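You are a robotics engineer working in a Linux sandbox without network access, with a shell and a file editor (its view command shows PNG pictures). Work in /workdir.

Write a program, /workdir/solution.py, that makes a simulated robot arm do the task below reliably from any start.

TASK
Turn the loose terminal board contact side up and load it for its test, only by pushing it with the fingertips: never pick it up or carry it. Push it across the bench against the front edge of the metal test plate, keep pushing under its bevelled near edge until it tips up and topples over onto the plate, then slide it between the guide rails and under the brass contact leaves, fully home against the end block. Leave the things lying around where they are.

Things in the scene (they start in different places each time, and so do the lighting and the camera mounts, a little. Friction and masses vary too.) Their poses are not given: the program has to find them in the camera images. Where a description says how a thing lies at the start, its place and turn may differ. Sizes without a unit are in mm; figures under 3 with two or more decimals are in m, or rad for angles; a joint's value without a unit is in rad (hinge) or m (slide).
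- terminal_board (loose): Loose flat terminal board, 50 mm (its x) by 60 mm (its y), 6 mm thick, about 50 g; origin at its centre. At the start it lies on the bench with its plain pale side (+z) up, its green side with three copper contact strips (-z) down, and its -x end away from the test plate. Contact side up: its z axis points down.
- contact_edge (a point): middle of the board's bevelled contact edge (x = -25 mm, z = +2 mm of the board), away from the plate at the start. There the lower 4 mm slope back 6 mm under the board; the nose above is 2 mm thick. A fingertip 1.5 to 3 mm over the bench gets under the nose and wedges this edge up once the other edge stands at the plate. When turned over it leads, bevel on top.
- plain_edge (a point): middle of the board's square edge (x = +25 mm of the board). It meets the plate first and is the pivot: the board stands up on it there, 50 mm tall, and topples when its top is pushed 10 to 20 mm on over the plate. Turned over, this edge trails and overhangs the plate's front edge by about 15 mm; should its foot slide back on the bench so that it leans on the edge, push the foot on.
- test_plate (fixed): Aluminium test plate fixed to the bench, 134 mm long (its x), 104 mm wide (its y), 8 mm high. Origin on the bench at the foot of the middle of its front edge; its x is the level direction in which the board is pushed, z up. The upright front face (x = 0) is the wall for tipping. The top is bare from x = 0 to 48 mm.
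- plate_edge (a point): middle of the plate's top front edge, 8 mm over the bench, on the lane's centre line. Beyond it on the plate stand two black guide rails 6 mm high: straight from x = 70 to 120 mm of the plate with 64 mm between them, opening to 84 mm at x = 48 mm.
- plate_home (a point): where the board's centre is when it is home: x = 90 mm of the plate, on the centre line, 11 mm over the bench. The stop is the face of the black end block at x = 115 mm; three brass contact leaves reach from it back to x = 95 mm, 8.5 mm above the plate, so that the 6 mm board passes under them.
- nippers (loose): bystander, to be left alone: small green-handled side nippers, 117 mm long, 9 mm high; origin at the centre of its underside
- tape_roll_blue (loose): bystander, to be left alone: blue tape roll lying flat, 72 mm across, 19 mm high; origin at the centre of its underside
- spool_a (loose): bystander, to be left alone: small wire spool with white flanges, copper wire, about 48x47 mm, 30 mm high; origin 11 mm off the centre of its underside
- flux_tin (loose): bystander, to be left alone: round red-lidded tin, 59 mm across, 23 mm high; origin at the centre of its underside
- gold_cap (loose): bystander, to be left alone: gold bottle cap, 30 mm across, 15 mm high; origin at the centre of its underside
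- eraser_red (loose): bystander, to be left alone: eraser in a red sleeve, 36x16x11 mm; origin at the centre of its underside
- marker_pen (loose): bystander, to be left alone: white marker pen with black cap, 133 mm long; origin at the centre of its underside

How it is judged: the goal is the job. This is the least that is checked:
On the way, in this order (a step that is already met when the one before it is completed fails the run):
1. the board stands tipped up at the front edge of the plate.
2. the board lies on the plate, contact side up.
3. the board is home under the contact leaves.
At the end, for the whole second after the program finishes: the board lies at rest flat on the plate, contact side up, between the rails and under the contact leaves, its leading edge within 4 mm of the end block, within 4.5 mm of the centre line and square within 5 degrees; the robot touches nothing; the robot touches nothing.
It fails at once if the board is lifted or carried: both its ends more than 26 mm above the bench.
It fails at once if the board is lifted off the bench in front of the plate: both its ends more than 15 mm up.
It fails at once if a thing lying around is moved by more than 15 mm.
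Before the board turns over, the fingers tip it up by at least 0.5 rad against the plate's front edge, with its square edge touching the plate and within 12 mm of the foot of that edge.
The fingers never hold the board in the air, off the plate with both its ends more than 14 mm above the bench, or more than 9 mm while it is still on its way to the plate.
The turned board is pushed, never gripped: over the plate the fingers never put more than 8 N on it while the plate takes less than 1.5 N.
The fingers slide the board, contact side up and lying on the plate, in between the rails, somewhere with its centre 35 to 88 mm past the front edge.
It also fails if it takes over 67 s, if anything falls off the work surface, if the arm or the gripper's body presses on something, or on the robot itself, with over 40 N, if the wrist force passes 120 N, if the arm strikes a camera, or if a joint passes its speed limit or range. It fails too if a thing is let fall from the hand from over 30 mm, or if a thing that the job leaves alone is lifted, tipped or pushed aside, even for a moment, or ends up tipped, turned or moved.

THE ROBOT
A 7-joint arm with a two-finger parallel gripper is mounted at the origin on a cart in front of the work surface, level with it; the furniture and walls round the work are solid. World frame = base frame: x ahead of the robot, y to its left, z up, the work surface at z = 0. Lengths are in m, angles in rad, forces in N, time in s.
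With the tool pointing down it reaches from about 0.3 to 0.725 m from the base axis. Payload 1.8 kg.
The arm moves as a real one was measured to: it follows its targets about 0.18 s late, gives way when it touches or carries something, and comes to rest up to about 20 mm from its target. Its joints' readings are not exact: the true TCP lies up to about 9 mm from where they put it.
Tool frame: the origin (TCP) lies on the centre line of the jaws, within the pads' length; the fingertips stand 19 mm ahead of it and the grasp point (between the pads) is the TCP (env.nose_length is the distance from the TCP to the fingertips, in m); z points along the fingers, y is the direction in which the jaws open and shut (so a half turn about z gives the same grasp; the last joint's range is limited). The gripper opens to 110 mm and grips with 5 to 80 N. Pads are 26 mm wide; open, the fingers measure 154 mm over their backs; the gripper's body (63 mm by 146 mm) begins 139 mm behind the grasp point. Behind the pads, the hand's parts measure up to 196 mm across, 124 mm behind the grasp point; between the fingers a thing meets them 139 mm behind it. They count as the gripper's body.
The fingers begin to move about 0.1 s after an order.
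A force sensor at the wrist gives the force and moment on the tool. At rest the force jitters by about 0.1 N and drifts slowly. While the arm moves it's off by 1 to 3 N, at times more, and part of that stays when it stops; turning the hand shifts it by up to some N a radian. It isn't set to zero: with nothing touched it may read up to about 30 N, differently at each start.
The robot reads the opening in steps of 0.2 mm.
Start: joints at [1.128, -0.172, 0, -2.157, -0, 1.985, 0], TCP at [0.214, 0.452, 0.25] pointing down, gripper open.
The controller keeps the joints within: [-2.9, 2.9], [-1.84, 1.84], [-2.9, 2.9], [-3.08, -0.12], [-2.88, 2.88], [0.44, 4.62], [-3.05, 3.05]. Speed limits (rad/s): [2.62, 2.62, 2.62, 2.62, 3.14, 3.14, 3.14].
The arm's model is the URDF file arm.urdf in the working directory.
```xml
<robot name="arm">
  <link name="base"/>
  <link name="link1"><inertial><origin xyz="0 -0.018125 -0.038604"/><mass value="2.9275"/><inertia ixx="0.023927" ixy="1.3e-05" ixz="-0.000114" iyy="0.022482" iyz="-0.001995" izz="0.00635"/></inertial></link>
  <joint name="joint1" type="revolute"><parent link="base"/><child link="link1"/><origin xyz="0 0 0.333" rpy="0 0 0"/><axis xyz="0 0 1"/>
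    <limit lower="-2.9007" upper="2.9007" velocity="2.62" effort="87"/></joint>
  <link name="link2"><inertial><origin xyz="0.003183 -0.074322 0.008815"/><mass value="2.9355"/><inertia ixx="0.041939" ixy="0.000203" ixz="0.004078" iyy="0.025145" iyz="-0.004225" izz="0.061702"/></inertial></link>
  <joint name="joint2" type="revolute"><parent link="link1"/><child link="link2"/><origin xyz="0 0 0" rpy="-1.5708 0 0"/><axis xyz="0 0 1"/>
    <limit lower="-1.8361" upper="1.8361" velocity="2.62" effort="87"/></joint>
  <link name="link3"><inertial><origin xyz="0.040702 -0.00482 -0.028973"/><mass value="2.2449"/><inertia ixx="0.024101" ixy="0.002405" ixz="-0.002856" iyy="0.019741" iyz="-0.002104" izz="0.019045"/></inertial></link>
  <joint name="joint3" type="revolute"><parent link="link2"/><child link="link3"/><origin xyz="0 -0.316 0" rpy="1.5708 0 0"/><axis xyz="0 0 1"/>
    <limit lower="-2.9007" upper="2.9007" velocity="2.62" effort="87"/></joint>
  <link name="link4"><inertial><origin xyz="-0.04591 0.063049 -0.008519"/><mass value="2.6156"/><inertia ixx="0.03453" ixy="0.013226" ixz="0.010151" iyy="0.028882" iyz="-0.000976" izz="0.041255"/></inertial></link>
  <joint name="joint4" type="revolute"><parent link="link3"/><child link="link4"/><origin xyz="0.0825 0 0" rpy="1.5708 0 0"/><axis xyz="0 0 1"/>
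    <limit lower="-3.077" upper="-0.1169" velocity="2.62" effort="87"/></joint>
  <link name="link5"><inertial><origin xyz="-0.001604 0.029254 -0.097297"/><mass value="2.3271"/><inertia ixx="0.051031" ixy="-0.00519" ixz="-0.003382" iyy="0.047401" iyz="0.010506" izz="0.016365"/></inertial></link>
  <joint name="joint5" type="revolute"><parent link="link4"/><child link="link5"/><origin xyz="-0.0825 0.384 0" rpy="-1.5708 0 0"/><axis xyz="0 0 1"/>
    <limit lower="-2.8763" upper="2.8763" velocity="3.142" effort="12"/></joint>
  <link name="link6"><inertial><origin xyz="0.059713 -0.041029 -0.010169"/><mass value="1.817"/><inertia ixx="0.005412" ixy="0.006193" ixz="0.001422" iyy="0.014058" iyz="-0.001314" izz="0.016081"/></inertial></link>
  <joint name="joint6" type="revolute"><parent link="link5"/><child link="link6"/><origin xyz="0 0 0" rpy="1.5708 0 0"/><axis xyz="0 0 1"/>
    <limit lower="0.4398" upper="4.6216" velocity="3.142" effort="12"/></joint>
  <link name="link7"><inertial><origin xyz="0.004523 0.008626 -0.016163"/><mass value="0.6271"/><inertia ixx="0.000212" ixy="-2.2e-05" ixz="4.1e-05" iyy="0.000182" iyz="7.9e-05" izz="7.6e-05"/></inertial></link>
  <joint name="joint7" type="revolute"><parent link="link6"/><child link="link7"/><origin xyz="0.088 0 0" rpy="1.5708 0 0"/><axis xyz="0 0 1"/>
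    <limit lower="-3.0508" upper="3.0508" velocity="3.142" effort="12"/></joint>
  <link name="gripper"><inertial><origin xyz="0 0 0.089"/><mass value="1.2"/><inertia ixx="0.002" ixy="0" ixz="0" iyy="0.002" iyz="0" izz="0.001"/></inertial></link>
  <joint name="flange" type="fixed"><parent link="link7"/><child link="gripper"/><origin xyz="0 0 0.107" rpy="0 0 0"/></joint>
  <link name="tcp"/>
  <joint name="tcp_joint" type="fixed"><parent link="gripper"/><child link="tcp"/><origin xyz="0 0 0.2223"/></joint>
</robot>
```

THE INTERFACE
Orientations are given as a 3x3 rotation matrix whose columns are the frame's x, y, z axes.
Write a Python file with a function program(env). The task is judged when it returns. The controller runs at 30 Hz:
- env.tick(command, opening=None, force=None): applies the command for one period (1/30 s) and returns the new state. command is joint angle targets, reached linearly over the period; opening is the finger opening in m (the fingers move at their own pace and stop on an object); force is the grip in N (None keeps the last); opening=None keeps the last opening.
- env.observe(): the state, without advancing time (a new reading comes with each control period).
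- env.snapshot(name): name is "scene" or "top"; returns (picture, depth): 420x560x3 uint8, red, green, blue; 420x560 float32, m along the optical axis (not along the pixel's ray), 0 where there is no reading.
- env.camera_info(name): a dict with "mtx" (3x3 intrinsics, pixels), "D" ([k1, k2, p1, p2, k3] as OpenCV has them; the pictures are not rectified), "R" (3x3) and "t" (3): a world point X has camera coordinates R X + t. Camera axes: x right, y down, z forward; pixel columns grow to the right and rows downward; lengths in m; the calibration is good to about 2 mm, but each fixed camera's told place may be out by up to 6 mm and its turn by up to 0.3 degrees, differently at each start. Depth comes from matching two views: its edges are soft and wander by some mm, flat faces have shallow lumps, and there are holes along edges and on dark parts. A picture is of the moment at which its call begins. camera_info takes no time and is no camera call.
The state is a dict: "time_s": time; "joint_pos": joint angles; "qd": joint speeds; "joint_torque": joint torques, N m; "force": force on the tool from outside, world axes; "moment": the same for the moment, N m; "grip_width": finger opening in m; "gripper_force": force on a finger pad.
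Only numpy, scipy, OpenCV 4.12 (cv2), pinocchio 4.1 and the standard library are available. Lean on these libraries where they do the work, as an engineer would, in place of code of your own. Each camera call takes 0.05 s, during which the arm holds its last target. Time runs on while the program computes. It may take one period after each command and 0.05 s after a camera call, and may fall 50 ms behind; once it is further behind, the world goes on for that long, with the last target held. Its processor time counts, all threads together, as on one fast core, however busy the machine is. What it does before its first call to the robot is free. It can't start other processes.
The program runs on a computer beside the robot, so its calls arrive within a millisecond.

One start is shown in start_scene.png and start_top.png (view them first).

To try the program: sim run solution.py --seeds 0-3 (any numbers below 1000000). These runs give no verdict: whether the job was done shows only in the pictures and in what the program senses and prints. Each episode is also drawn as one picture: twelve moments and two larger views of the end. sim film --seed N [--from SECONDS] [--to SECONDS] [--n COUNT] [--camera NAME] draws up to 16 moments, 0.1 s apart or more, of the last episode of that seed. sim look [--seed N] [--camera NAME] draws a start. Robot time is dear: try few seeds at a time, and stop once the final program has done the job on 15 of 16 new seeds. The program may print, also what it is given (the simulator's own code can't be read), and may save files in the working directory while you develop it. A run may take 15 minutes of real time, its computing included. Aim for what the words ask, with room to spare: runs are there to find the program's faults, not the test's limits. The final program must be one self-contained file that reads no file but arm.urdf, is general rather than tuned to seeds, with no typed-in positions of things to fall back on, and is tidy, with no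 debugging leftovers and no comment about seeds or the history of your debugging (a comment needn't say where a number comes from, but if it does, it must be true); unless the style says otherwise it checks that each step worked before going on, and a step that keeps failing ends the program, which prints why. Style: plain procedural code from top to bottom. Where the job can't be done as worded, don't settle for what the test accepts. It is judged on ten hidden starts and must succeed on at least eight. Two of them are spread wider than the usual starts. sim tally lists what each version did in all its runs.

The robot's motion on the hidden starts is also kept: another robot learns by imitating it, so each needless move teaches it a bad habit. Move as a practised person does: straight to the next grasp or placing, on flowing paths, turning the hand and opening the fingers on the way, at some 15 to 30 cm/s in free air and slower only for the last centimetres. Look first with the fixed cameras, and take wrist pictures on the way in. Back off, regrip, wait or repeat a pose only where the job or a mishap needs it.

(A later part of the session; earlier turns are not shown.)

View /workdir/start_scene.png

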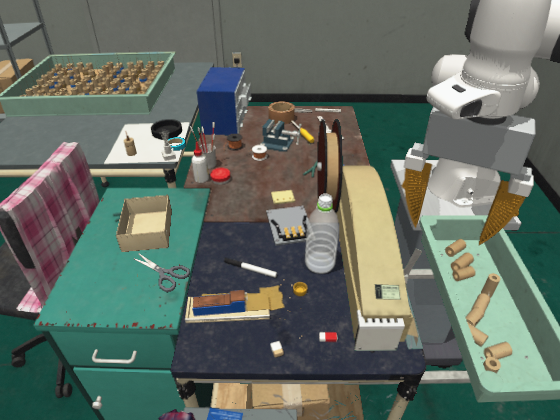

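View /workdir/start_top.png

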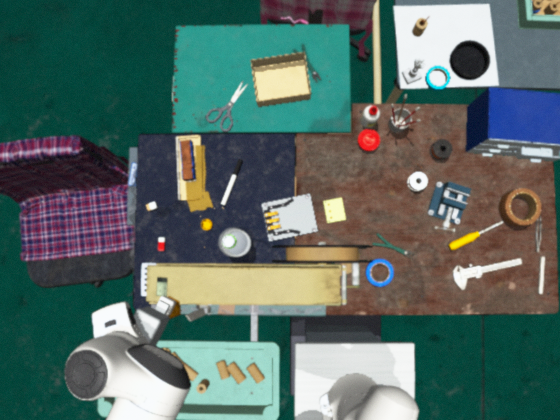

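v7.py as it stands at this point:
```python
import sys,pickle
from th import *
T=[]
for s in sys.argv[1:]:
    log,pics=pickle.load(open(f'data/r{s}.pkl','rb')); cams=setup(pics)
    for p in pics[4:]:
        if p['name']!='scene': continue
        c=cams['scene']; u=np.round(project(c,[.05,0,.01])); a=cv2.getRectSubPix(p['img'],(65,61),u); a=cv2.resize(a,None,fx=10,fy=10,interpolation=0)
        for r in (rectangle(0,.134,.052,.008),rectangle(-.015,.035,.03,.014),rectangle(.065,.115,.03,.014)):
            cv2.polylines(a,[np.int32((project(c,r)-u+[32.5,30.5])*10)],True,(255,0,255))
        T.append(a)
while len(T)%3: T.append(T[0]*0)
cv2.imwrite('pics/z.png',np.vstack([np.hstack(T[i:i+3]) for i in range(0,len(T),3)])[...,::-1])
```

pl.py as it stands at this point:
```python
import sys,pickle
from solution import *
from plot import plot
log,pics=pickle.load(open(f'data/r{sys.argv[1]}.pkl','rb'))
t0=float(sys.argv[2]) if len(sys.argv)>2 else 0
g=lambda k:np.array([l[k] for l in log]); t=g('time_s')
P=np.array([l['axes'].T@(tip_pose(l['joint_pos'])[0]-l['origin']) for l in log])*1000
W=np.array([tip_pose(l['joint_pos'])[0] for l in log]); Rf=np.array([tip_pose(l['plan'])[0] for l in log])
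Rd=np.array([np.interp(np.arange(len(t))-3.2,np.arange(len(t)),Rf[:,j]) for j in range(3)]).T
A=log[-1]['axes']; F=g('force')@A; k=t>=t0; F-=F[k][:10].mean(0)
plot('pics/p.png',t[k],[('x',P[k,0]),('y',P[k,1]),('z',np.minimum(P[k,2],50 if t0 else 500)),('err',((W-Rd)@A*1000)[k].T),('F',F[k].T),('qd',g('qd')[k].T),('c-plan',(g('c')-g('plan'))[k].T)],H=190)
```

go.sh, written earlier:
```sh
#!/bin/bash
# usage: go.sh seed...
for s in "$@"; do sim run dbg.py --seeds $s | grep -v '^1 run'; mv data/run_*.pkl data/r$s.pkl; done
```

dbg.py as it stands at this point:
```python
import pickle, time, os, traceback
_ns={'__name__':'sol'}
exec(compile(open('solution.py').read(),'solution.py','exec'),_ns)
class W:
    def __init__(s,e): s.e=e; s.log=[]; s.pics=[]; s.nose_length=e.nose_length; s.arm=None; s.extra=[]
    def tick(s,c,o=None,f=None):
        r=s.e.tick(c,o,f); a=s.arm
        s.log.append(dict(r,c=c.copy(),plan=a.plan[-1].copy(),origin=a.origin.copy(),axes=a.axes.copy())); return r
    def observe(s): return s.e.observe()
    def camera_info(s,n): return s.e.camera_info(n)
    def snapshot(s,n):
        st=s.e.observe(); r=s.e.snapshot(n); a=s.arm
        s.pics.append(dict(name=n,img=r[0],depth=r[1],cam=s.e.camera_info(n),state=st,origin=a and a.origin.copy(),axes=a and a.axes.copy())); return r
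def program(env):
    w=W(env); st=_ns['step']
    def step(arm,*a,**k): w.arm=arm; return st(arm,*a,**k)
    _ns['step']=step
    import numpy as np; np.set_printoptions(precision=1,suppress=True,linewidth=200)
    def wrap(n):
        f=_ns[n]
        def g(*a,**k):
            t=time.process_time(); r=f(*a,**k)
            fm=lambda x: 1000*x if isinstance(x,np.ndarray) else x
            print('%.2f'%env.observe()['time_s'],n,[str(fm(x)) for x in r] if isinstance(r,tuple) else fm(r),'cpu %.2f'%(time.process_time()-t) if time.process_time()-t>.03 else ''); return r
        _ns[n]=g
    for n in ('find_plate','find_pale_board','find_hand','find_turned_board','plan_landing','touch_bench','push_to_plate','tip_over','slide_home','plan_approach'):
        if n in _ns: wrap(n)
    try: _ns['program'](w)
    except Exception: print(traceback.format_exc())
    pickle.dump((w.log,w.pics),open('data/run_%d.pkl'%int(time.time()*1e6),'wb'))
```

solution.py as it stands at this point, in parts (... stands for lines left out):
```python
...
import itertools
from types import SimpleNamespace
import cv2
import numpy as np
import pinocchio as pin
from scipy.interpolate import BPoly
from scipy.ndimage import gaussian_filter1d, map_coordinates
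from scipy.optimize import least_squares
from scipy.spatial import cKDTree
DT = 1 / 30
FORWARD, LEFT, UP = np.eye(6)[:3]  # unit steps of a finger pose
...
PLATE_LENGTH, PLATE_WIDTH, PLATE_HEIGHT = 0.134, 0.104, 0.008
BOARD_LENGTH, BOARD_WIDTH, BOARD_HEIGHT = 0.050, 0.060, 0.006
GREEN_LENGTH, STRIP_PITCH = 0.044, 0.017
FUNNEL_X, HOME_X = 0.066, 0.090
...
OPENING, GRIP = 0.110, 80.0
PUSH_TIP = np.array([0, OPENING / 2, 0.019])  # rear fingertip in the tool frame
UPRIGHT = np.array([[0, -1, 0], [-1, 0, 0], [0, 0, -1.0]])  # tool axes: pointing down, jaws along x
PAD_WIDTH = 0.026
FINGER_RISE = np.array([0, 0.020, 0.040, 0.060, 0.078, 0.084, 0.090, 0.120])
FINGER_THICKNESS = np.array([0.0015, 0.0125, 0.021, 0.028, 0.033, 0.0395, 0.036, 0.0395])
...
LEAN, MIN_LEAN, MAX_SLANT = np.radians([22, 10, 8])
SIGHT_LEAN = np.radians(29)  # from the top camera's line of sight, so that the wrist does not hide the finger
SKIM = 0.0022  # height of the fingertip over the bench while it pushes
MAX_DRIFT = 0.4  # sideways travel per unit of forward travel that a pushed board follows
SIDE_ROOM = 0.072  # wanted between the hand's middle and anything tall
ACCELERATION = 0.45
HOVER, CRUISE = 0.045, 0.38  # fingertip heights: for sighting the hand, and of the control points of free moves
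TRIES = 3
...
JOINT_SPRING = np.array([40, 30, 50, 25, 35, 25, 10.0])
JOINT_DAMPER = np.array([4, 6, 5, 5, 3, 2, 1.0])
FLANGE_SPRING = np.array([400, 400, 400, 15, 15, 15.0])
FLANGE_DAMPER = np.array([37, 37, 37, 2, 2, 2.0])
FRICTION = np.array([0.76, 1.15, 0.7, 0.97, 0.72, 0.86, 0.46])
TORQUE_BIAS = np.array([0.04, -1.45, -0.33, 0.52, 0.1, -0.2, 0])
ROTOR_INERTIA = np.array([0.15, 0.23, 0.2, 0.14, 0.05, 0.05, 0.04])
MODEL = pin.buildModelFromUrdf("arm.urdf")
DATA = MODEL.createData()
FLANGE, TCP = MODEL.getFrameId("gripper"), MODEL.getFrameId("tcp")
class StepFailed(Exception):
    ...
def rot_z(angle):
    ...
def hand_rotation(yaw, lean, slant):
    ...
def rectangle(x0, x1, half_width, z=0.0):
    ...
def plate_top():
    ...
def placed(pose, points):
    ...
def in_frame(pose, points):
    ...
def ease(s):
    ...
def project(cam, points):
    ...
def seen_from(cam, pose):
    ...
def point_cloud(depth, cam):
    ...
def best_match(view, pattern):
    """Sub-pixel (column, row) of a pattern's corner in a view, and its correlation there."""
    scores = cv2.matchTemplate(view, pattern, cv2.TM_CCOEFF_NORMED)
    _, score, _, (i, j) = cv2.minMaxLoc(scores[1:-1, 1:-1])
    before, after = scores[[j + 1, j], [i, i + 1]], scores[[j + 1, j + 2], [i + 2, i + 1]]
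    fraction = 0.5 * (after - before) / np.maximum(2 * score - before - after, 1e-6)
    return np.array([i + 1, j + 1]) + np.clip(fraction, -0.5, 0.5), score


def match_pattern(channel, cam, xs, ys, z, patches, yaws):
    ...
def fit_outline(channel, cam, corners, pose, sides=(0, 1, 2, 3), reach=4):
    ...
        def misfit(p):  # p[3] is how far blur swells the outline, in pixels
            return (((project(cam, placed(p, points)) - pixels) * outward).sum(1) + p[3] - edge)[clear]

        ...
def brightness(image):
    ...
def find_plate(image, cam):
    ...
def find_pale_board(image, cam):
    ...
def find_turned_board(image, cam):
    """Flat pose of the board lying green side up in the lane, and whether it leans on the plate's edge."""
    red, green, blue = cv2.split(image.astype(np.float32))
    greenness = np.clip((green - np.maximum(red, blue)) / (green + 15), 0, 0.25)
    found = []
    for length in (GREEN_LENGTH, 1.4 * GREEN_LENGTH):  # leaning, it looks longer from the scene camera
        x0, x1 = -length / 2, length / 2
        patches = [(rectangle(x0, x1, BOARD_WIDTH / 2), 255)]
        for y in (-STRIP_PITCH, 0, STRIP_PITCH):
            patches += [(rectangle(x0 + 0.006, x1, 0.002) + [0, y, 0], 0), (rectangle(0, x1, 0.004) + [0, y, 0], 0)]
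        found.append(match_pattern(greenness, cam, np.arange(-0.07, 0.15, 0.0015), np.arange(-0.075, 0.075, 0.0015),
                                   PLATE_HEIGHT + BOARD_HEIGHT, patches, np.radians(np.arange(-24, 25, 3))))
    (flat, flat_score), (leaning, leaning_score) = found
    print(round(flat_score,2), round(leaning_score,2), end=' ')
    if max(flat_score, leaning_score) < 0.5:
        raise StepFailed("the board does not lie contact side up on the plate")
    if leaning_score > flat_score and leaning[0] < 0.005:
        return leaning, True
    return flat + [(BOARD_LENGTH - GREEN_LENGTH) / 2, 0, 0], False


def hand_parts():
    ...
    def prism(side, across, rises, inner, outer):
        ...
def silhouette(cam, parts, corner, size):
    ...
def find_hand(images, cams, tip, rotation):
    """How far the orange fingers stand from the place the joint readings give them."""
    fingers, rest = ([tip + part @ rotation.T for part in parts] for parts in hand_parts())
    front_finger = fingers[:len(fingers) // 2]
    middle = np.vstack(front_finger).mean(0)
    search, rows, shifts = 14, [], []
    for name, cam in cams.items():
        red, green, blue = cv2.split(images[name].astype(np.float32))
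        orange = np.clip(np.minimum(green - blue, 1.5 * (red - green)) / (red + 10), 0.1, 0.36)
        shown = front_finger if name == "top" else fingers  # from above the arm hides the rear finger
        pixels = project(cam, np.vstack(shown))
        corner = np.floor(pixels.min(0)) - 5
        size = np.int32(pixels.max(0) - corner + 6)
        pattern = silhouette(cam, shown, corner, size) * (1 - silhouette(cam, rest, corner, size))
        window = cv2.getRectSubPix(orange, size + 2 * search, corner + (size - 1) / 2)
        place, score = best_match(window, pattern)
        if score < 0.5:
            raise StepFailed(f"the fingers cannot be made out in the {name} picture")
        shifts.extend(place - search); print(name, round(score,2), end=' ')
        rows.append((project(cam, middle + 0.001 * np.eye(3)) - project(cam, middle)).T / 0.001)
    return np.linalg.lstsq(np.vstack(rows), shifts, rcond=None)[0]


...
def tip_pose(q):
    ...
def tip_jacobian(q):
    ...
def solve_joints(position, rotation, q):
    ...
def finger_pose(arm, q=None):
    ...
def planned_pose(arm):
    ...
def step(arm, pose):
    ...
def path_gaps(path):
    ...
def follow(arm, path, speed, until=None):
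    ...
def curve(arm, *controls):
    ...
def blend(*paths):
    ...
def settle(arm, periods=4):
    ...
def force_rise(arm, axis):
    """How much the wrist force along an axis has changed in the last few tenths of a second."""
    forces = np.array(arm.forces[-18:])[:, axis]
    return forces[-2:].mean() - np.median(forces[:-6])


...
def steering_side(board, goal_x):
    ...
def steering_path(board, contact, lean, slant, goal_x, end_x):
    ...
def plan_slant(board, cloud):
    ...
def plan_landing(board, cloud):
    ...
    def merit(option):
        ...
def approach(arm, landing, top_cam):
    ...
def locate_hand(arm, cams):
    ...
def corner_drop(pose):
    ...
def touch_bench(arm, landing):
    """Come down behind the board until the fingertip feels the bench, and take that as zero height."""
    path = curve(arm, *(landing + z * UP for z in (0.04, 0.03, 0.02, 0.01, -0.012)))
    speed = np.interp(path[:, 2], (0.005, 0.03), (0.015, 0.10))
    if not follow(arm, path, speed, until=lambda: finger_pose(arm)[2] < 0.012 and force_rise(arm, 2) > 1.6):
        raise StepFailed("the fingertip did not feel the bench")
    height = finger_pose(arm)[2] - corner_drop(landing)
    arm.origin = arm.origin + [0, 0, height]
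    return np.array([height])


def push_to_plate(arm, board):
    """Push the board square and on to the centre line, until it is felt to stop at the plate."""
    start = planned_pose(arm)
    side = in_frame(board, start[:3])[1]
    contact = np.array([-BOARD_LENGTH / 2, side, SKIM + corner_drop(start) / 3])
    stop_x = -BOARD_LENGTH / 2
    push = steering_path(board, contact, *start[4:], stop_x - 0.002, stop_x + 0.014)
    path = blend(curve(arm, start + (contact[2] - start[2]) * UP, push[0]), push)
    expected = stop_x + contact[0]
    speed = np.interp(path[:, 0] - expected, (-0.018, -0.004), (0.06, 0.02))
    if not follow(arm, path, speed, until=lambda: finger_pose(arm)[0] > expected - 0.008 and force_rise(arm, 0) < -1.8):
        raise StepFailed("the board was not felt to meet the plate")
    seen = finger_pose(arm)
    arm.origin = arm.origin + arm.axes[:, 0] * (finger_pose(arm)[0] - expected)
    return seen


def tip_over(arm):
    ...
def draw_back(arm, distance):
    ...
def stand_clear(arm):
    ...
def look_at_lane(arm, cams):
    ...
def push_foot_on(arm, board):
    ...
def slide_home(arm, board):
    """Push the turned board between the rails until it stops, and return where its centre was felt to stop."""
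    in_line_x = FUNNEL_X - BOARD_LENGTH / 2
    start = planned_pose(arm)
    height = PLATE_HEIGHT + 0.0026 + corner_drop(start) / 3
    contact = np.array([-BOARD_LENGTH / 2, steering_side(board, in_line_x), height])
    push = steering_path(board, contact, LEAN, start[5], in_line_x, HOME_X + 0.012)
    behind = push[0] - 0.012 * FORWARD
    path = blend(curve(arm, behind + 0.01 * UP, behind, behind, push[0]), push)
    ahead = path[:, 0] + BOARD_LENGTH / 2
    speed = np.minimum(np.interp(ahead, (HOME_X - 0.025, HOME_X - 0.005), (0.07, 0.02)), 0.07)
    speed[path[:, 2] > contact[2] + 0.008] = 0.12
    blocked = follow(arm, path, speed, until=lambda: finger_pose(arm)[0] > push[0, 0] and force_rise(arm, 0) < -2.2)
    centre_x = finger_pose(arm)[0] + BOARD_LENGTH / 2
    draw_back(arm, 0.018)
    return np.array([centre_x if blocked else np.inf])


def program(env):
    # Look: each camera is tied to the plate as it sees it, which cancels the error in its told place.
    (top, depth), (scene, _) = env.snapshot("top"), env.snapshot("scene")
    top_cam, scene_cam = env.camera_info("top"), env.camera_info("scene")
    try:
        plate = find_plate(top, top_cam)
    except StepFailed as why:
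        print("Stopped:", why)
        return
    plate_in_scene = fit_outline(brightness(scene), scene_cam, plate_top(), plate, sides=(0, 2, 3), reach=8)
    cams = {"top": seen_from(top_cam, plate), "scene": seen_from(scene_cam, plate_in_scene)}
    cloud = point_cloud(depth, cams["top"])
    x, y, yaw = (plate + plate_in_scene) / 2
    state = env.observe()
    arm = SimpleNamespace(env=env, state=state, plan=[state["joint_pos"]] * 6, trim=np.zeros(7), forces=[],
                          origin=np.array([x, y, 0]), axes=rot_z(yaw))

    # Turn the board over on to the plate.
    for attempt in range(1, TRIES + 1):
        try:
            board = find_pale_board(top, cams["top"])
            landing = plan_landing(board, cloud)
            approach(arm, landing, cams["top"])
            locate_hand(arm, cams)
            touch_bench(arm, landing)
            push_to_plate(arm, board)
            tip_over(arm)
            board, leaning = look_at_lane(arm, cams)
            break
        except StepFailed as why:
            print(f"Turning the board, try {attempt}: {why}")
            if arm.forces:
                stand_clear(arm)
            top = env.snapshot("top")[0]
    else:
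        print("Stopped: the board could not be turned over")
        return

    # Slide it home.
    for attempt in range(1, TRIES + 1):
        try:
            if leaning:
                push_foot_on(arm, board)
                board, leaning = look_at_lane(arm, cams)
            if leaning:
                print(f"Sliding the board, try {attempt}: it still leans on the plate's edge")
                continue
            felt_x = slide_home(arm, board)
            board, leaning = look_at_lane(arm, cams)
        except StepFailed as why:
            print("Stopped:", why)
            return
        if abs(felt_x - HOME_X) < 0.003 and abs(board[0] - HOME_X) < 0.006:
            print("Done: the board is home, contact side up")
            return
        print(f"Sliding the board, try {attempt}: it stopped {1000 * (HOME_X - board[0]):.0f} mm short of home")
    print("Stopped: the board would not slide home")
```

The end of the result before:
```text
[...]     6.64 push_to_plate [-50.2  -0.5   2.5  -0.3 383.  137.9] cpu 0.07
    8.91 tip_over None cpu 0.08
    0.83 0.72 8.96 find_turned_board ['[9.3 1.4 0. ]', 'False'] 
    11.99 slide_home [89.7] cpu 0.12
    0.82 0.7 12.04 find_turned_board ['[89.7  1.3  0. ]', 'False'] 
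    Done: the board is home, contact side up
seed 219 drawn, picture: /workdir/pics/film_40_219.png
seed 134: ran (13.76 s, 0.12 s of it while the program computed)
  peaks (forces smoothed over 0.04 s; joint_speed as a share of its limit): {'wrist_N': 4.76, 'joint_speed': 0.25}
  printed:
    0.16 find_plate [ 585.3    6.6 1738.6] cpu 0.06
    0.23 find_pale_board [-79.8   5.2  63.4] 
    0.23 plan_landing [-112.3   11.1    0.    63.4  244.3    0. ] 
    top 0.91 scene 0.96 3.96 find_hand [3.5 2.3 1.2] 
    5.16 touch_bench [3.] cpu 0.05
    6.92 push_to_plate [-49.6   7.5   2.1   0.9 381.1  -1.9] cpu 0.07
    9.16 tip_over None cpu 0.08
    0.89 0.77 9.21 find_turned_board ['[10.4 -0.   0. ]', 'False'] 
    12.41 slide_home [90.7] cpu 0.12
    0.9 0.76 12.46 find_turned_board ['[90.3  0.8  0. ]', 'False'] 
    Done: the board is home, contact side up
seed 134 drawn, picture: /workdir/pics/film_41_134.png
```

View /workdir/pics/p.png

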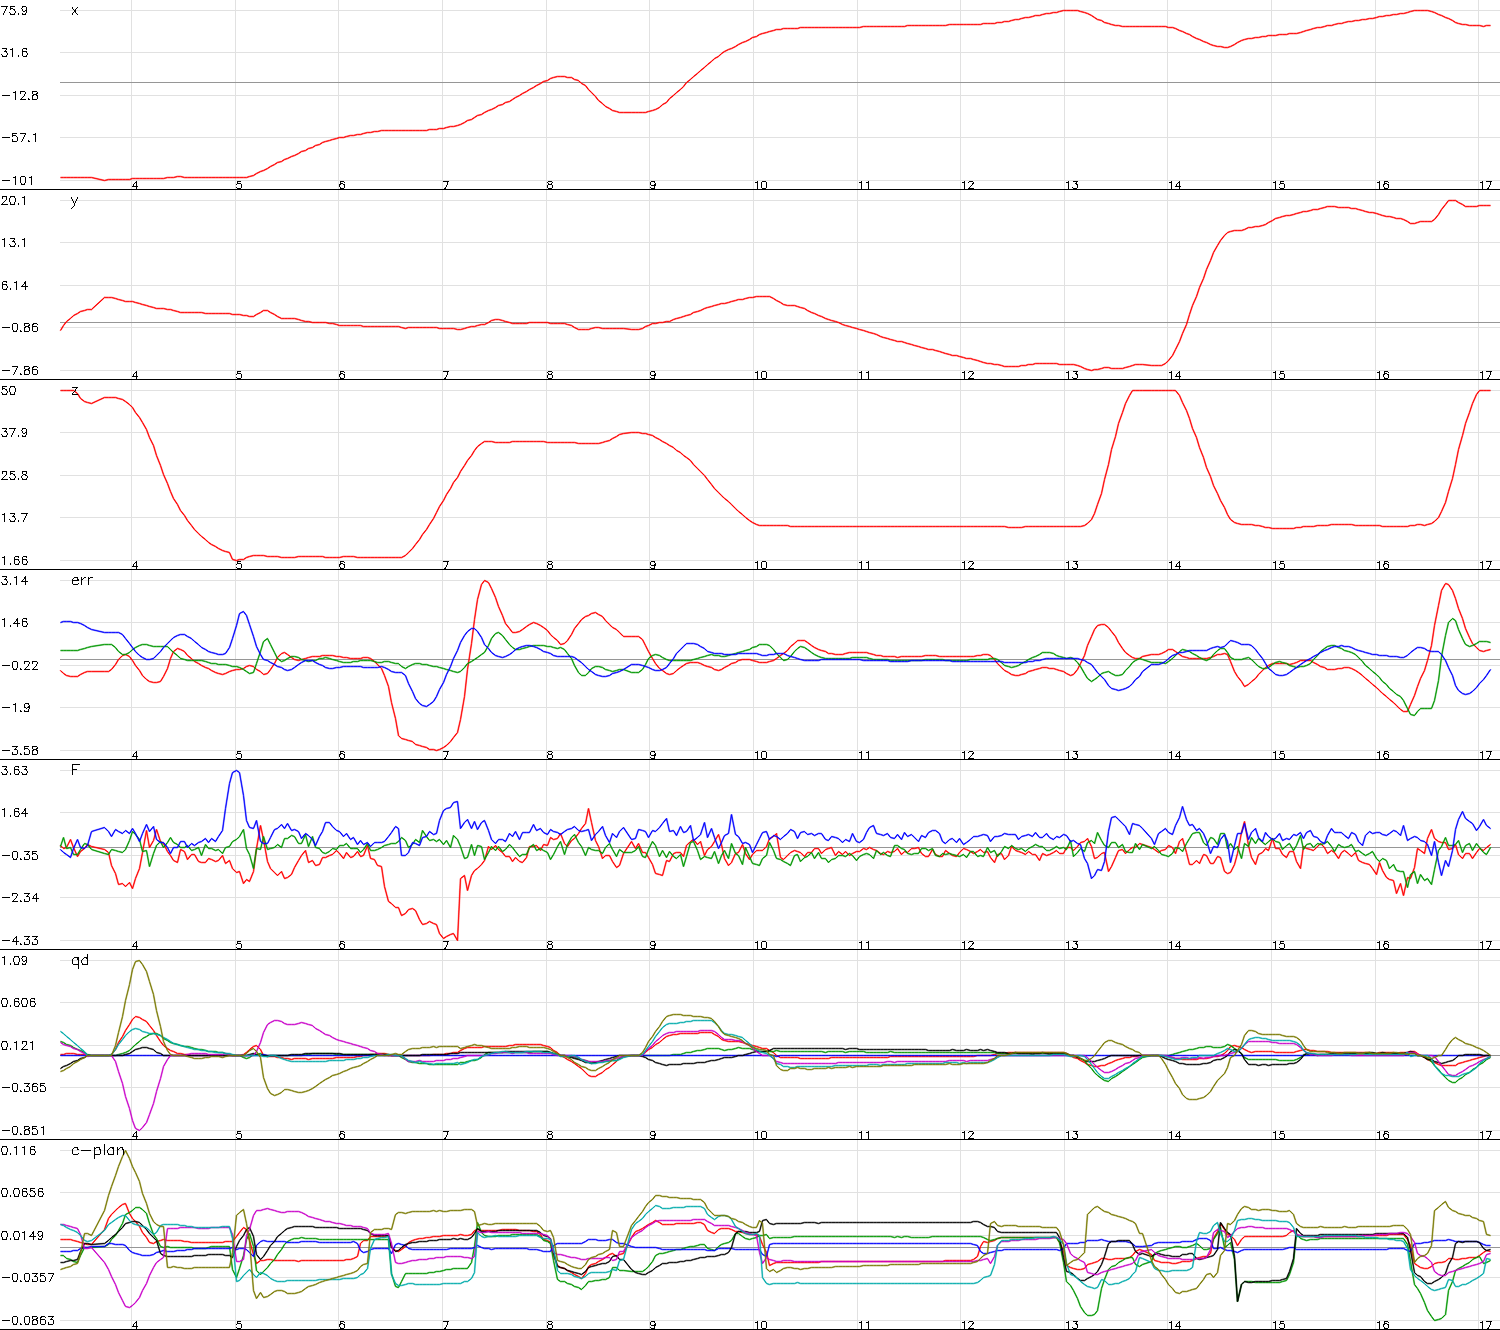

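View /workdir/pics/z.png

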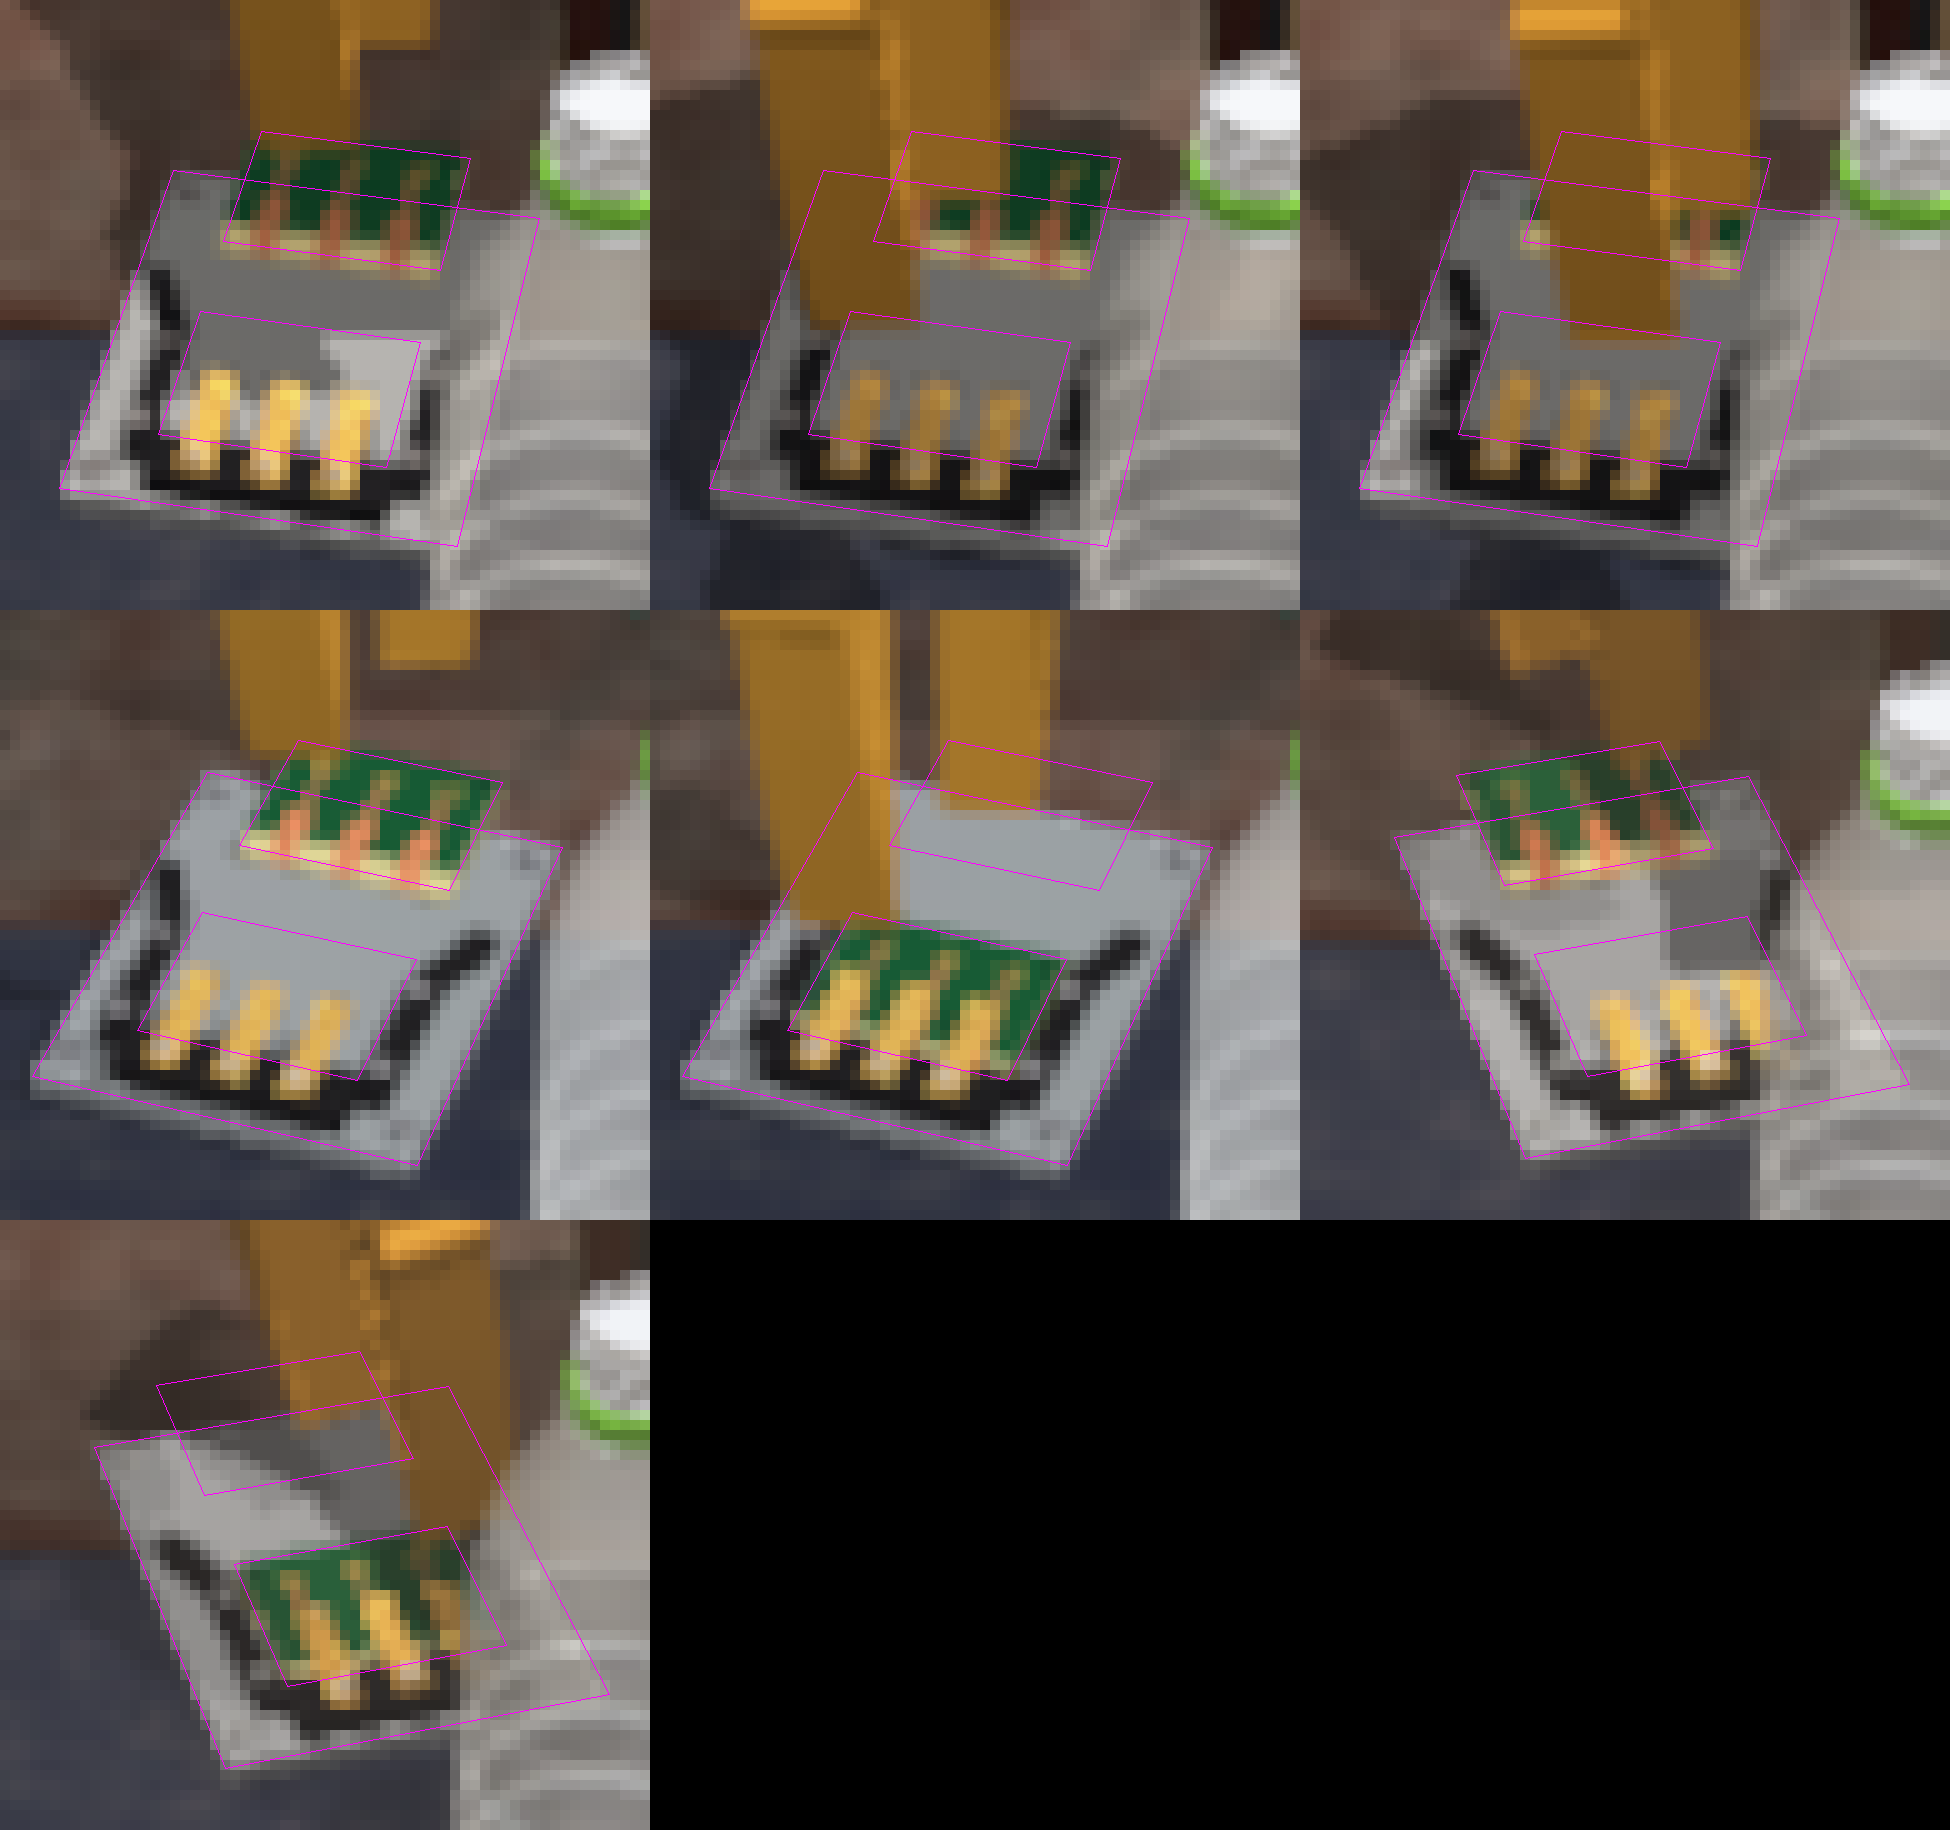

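```bash
cd /workdir; python - <<'E'
s=open('solution.py').read()
def rep(a,b):
    global s
    assert a in s,a
    s=s.replace(a,b)
rep("    scores = cv2.matchTemplate(view, pattern, cv2.TM_CCOEFF_NORMED)\n","""    grain = np.float32(np.indices(view.shape).sum(0) % 2 * (0.1 * np.ptp(view) + 0.01))  # lets blank areas score 0
    scores = cv2.matchTemplate(view + grain, pattern, cv2.TM_CCOEFF_NORMED)
""")
rep("""            return (((project(cam, placed(p, points)) - pixels) * outward).sum(1) + p[3] - edge)[clear]
""","""            gaps = ((project(cam, placed(p, points)) - pixels) * outward).sum(1) + p[3] - edge
            return np.r_[gaps[clear], [p[3]] * 4]
""")
rep("; print(name, round(score,2), end=' ')","")
rep("    print(round(flat_score,2), round(leaning_score,2), end=' ')\n","")
rep("arm.forces[-18:]","arm.forces[-22:]"); rep("forces[:-6]","forces[:-8]")
rep("    return np.array([height])\n",""); rep("    seen = finger_pose(arm)\n",""); rep("    return seen\n","")
rep("    return np.array([centre_x if blocked else np.inf])","    return centre_x if blocked else None")
rep("speed = np.minimum(np.interp(ahead, (HOME_X - 0.025, HOME_X - 0.005), (0.07, 0.02)), 0.07)","speed = np.interp(path[:, 0] + BOARD_LENGTH / 2 - HOME_X, (-0.022, -0.004), (0.08, 0.02))")
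rep("    ahead = path[:, 0] + BOARD_LENGTH / 2\n","")
rep('''and return where its centre was felt to stop."""''','''and say whether it was felt to stop at home."""''')
rep('''    centre_x = finger_pose(arm)[0] + BOARD_LENGTH / 2
''','''    at_home = blocked and abs(finger_pose(arm)[0] + BOARD_LENGTH / 2 - HOME_X) < 0.0025
''')
rep("    return centre_x if blocked else None","    return at_home")
rep('''        raise StepFailed("the board does not lie contact side up on the plate")
''','''        return None, False
''')
rep('''lying green side up in the lane, and whether it leans''','''lying green side up in the lane (or None), and whether it leans''')
rep("max(flat_score, leaning_score) < 0.5","max(flat_score, leaning_score) < 0.45")
s=s[:s.index("def program(")]+'''def do_job(env):
    # Look. Each camera is tied to the plate as it sees it, which cancels the error in its told place.
    (top, depth), (scene, _) = env.snapshot("top"), env.snapshot("scene")
    top_cam, scene_cam = env.camera_info("top"), env.camera_info("scene")
    plate = find_plate(top, top_cam)
    plate_in_scene = fit_outline(brightness(scene), scene_cam, plate_top(), plate, sides=(0, 2, 3), reach=8)
    cams = {"top": seen_from(top_cam, plate), "scene": seen_from(scene_cam, plate_in_scene)}
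    cloud = point_cloud(depth, cams["top"])
    board = find_pale_board(top, cams["top"])

    # `origin` and `axes` give the plate's frame in the coordinates of the joint readings.
    x, y, yaw = (plate + plate_in_scene) / 2
    state = env.observe()
    arm = SimpleNamespace(env=env, state=state, plan=[state["joint_pos"]] * 6, trim=np.zeros(7), forces=[],
                          origin=np.array([x, y, 0]), axes=rot_z(yaw))

    # Push the board to the plate and turn it over.
    for attempt in range(1, TRIES + 1):
        try:
            landing = plan_landing(board, cloud)
            approach(arm, landing, cams["top"])
            locate_hand(arm, cams)
            touch_bench(arm, landing)
            push_to_plate(arm, board)
            tip_over(arm)
            board, leaning = look_at_lane(arm, cams)
            if board is None:
                raise StepFailed("it does not lie contact side up on the plate")
            break
        except StepFailed as why:
            print(f"Turning the board, try {attempt}: {why}")
            stand_clear(arm)
            board, leaning = look_at_lane(arm, cams)
            if board is not None:
                break
            board = find_pale_board(env.snapshot("top")[0], cams["top"])
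    else:
        raise StepFailed("the board could not be turned over")

    # Slide it home.
    for attempt in range(1, TRIES + 2):
        felt_home = False
        if leaning:
            push_foot_on(arm, board)
        else:
            felt_home = slide_home(arm, board)
        board, leaning = look_at_lane(arm, cams)
        if board is None:
            raise StepFailed("the turned board is no longer to be seen in the lane")
        if felt_home and abs(board[0] - HOME_X) < 0.006:
            return
        print(f"Sliding the board, push {attempt}: not home yet, seen {1000 * (HOME_X - board[0]):.0f} mm short")
    raise StepFailed("the board would not slide home")


def program(env):
    try:
        do_job(env)
        print("Done: the board is home, contact side up")
    except StepFailed as why:
        print("Stopped:", why)
'''
open('solution.py','w').write(s)
E
cat > tv.py <<'E'
import glob,pickle,solution as S
from solution import *
np.set_printoptions(precision=1,suppress=True,linewidth=200)
mp=S.match_pattern; sc=[]
def m(*a): r=mp(*a); sc.append(round(r[1],2)); return r
S.match_pattern=m
for f in sorted(glob.glob('data/r*.pkl')):
    log,pics=pickle.load(open(f,'rb')); sc.clear()
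    pl=find_plate(pics[0]['img'],pics[0]['cam']); ct=seen_from(pics[0]['cam'],pl)
    ps=fit_outline(brightness(pics[1]['img']),pics[1]['cam'],plate_top(),pl,(0,2,3),8); c=seen_from(pics[1]['cam'],ps)
    b=find_pale_board(pics[0]['img'],ct); bs=fit_outline(brightness(pics[1]['img']),c,rectangle(-.025,.025,.03,.006),b,(0,2,3))
    o=[f[6:-4],list(sc),(bs-b)*[1e3,1e3,57.3]]
    for p in pics[3:]:
        if p['name']=='scene':
            sc.clear(); r,l=find_turned_board(p['img'],c); o+=['|',list(sc),None if r is None else r*[1e3,1e3,57.3]]
    p=pics[5-1] ; im=p['img'].copy(); u=project(c,[.01,.003,.014]); im[:,int(u[0]):]=160; sc.clear(); r,l=find_turned_board(im,c); o+=['| occl',list(sc),None if r is None else r*[1e3,1e3,57.3]]
    print(*o)
E
python tv.py
```

```text
1 [0.89, 0.98] [ 0.2  0.2 -0.1] | [0.1, 0.03] None | [0.86, 0.75] [10.  -0.1  0. ] | [0.87, 0.73] [89.5  0.1  0. ] | occl [0.56, 0.5] [9.1 0.2 0. ]
134 [0.88, 0.98] [-0.4  0.7  0.1] | [0.04, 0.03] None | [0.87, 0.75] [10.4 -0.   0. ] | [0.88, 0.74] [90.3  0.8  0. ] | occl [0.57, 0.5] [11.3 -0.1 -6. ]
14 [0.9, 0.98] [0.4 0.1 0.2] | [0.19, 0.22] None | [0.86, 0.74] [10.3 -0.   0. ] | [0.88, 0.73] [90.1  0.6  0. ] | occl [0.57, 0.5] [9.6 0.1 0. ]
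200 [0.9, 0.97] [-1.4 -0.  -0.4] | [0.25, 0.18] None | [0.81, 0.71] [ 9.1 -1.5  0. ] | [0.6, 0.53] [ 8.2 -1.5  0. ] | [0.27, 0.2] None | occl [0.51, 0.45] [15.  -1.6  3. ]
21 [0.91, 0.96] [-0.5 -0.1  0. ] | [0.25, 0.26] None | [0.8, 0.7] [ 8.8 -0.2  0. ] | [0.83, 0.69] [90.1 -1.5  0. ] | occl [0.43, 0.39] None
219 [0.89, 0.97] [-0.6  0.2  0.1] | [0.0, 0.0] None | [0.81, 0.71] [9.3 1.4 0. ] | [0.81, 0.68] [89.7  1.3  0. ] | occl [0.56, 0.5] [9.  1.5 0. ]
283 [0.88, 0.96] [-1.2  0.8  0.1] | [0.02, 0.01] None | [0.84, 0.74] [ 9.2 -0.7  0. ] | [0.82, 0.69] [90.5 -0.6  0. ] | occl [0.5, 0.45] [11.1 -1.   3. ]
6 [0.88, 0.97] [-0.2 -0.1  0.1] | [0.02, 0.01] None | [0.87, 0.76] [ 8.3 -0.2  0. ] | [0.88, 0.74] [90.6  0.9  0. ] | occl [0.56, 0.5] [  6.8 -34.7  -3. ]
8 [0.89, 0.96] [-1.2 -0.7  0.3] | [0.0, 0.0] None | [0.79, 0.7] [10.3 -1.1  0. ] | [0.82, 0.69] [91.4  0.9  0. ] | occl [0.54, 0.49] [ 9.5 -1.2  0. ]
9 [0.88, 0.95] [ 0.5  0.5 -0.6] | [0.12, 0.07] None | [0.88, 0.75] [7.9 2.6 0. ] | [0.89, 0.74] [89.   1.1  0. ] | occl [0.56, 0.5] [8.4 2.8 0. ]
```

```bash
cd /workdir; sed -i 's/np.arange(-0.075, 0.075, 0.0015)/np.arange(-0.063, 0.064, 0.0015)/; s/leaning_score) < 0.45/leaning_score) < 0.4/' solution.py
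python - <<'E'
s=open('dbg.py').read()
s=s.replace("    try: _ns['program'](w)","""    def spy(n):
        f=_ns[n]
        def g(arm,*a):
            o=arm.origin.copy(); r=f(arm,*a); print('   origin moved',n,1000*arm.axes.T@(arm.origin-o)); return r
        _ns[n]=g
    spy('touch_bench'); spy('push_to_plate')
    #HOOK
    try: _ns['program'](w)""").replace("'touch_bench','push_to_plate','tip_over',","")
open('dbg.py','w').write(s)
s=s.replace("#HOOK","""to=_ns['tip_over']
    def tip_over(arm):
        to(arm); p=_ns['planned_pose'](arm); F,C,B=_ns['follow'],_ns['curve'],_ns['blend']
        at=lambda x,z: np.r_[x,p[1],z,p[3:]]
        F(arm,B(p,at(.012,.03),at(.012,.012),at(-.004,.012),at(-.004,.035),at(-.032,.038)),.03); _ns['settle'](arm)
    _ns['tip_over']=tip_over""")
open('dbg_lean.py','w').write(s)
E
./go.sh 200 128 208 285; sim run dbg_lean.py --seeds 3; mv data/run_*.pkl data/r3.pkl; python v7.py 3; python pl.py 3 8
```

View /workdir/pics/z.png

```text
seed 200: ran (12.92 s, 0.12 s of it while the program computed)
  peaks (forces smoothed over 0.04 s; joint_speed as a share of its limit): {'wrist_N': 4.28, 'joint_speed': 0.35}
  printed:
    0.17 find_plate [ 462.1  107.1 1376. ] cpu 0.08
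    0.23 find_pale_board [-66.7   0.5 -54.3] cpu 0.03
    0.23 plan_landing [-98.7   1.6   0.  -54.3 174.5 139.6] 
    3.66 find_hand [-2.3  1.9  1.8] 
       origin moved touch_bench [0.  0.  1.9]
       origin moved push_to_plate [0.4 0.  0. ]
    8.74 find_turned_board ['[ 9.2 -1.5  0. ]', 'False'] 
    11.57 slide_home True cpu 0.11
    11.62 find_turned_board ['[91.6 -0.1  0. ]', 'False'] 
    Done: the board is home, contact side up
seed 200 drawn, picture: /workdir/pics/film_42_200.png
seed 128: ran (13.1 s, 0.17 s of it while the program computed)
  peaks (forces smoothed over 0.04 s; joint_speed as a share of its limit): {'wrist_N': 3.77, 'joint_speed': 0.25}
  printed:
    0.18 find_plate [ 570.9  207.2 1850.2] cpu 0.09
    0.27 find_pale_board [-91.   -3.8  92.6] cpu 0.03
    0.27 plan_landing [-122.9   -6.5    0.    92.6  384.     0. ] 
    3.57 find_hand [ 8.7  2.1 -0. ] 
       origin moved touch_bench [0.  0.  1.1]
       origin moved push_to_plate [0.4 0.  0. ]
    8.95 find_turned_board ['[11.3  1.2  0. ]', 'False'] 
    11.75 slide_home True cpu 0.12
    11.80 find_turned_board ['[90.9  0.8  0. ]', 'False'] 
    Done: the board is home, contact side up
seed 128 drawn, picture: /workdir/pics/film_43_128.png
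seed 208: ran (12.51 s, 0.14 s of it while the program computed)
  peaks (forces smoothed over 0.04 s; joint_speed as a share of its limit): {'wrist_N': 3.57, 'joint_speed': 0.24}
  printed:
    0.17 find_plate [ 650.9  175.4 1601.7] cpu 0.08
    0.24 find_pale_board [-48.1   5.6 179.8] 
    0.24 plan_landing [-80.9   6.8   0.  179.8 384.    0. ] 
    3.64 find_hand [2.4 2.  1.6] 
       origin moved touch_bench [0.  0.  2.9]
       origin moved push_to_plate [0.4 0.  0. ]
    8.36 find_turned_board ['[10.   1.3  0. ]', 'False'] 
    11.16 slide_home True cpu 0.12
    11.21 find_turned_board ['[90.  -0.8  0. ]', 'False'] 
    Done: the board is home, contact side up
seed 208 drawn, picture: /workdir/pics/film_44_208.png
seed 285: ran (13.36 s, 0.16 s of it while the program computed)
  peaks (forces smoothed over 0.04 s; joint_speed as a share of its limit): {'wrist_N': 4.03, 'joint_speed': 0.27}
  printed:
    0.17 find_plate [ 480.5  -33.9 1297. ] cpu 0.08
    0.26 find_pale_board [-78.1   7.5 116.5] cpu 0.03
    0.26 plan_landing [-110.3    7.5    0.   116.5  384.    44.6] 
    3.99 find_hand [7.  3.  0.3] 
       origin moved touch_bench [0.  0.  0.6]
       origin moved push_to_plate [ 1.4 -0.   0. ]
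    9.21 find_turned_board ['[9.5 0.1 0. ]', 'False'] 
    12.01 slide_home True cpu 0.10
    12.06 find_turned_board ['[91.3 -0.9  0. ]', 'False'] 
    Done: the board is home, contact side up
seed 285 drawn, picture: /workdir/pics/film_45_285.png
seed 3: ran (20.6 s, 0.22 s of it while the program computed)
  peaks (forces smoothed over 0.04 s; joint_speed as a share of its limit): {'wrist_N': 7.38, 'joint_speed': 0.25}
  printed:
    0.18 find_plate [ 592.1  115.1 1618.9] cpu 0.08
    0.27 find_pale_board [ -90.7   -1.9 -132.5] 
    0.27 plan_landing [-122.7    0.4    0.  -132.5  384.     0. ] 
    3.80 find_hand [ 2.9 -0.6  1.1] 
       origin moved touch_bench [0.  0.  2.4]
       origin moved push_to_plate [0.6 0.  0. ]
    13.52 find_turned_board ['[ -1.7  -0.7 -52.4]', 'False'] 
    16.95 slide_home False cpu 0.14
    17.00 find_turned_board ['[ 76.2   0.9 -52.4]', 'False'] 
    Sliding the board, push 1: not home yet, seen 14 mm short
    19.20 slide_home True cpu 0.08
    19.25 find_turned_board ['[90.7 -1.4  0. ]', 'False'] 
    Done: the board is home, contact side up
seed 3 drawn, picture: /workdir/pics/film_46_3.png
1 run
```

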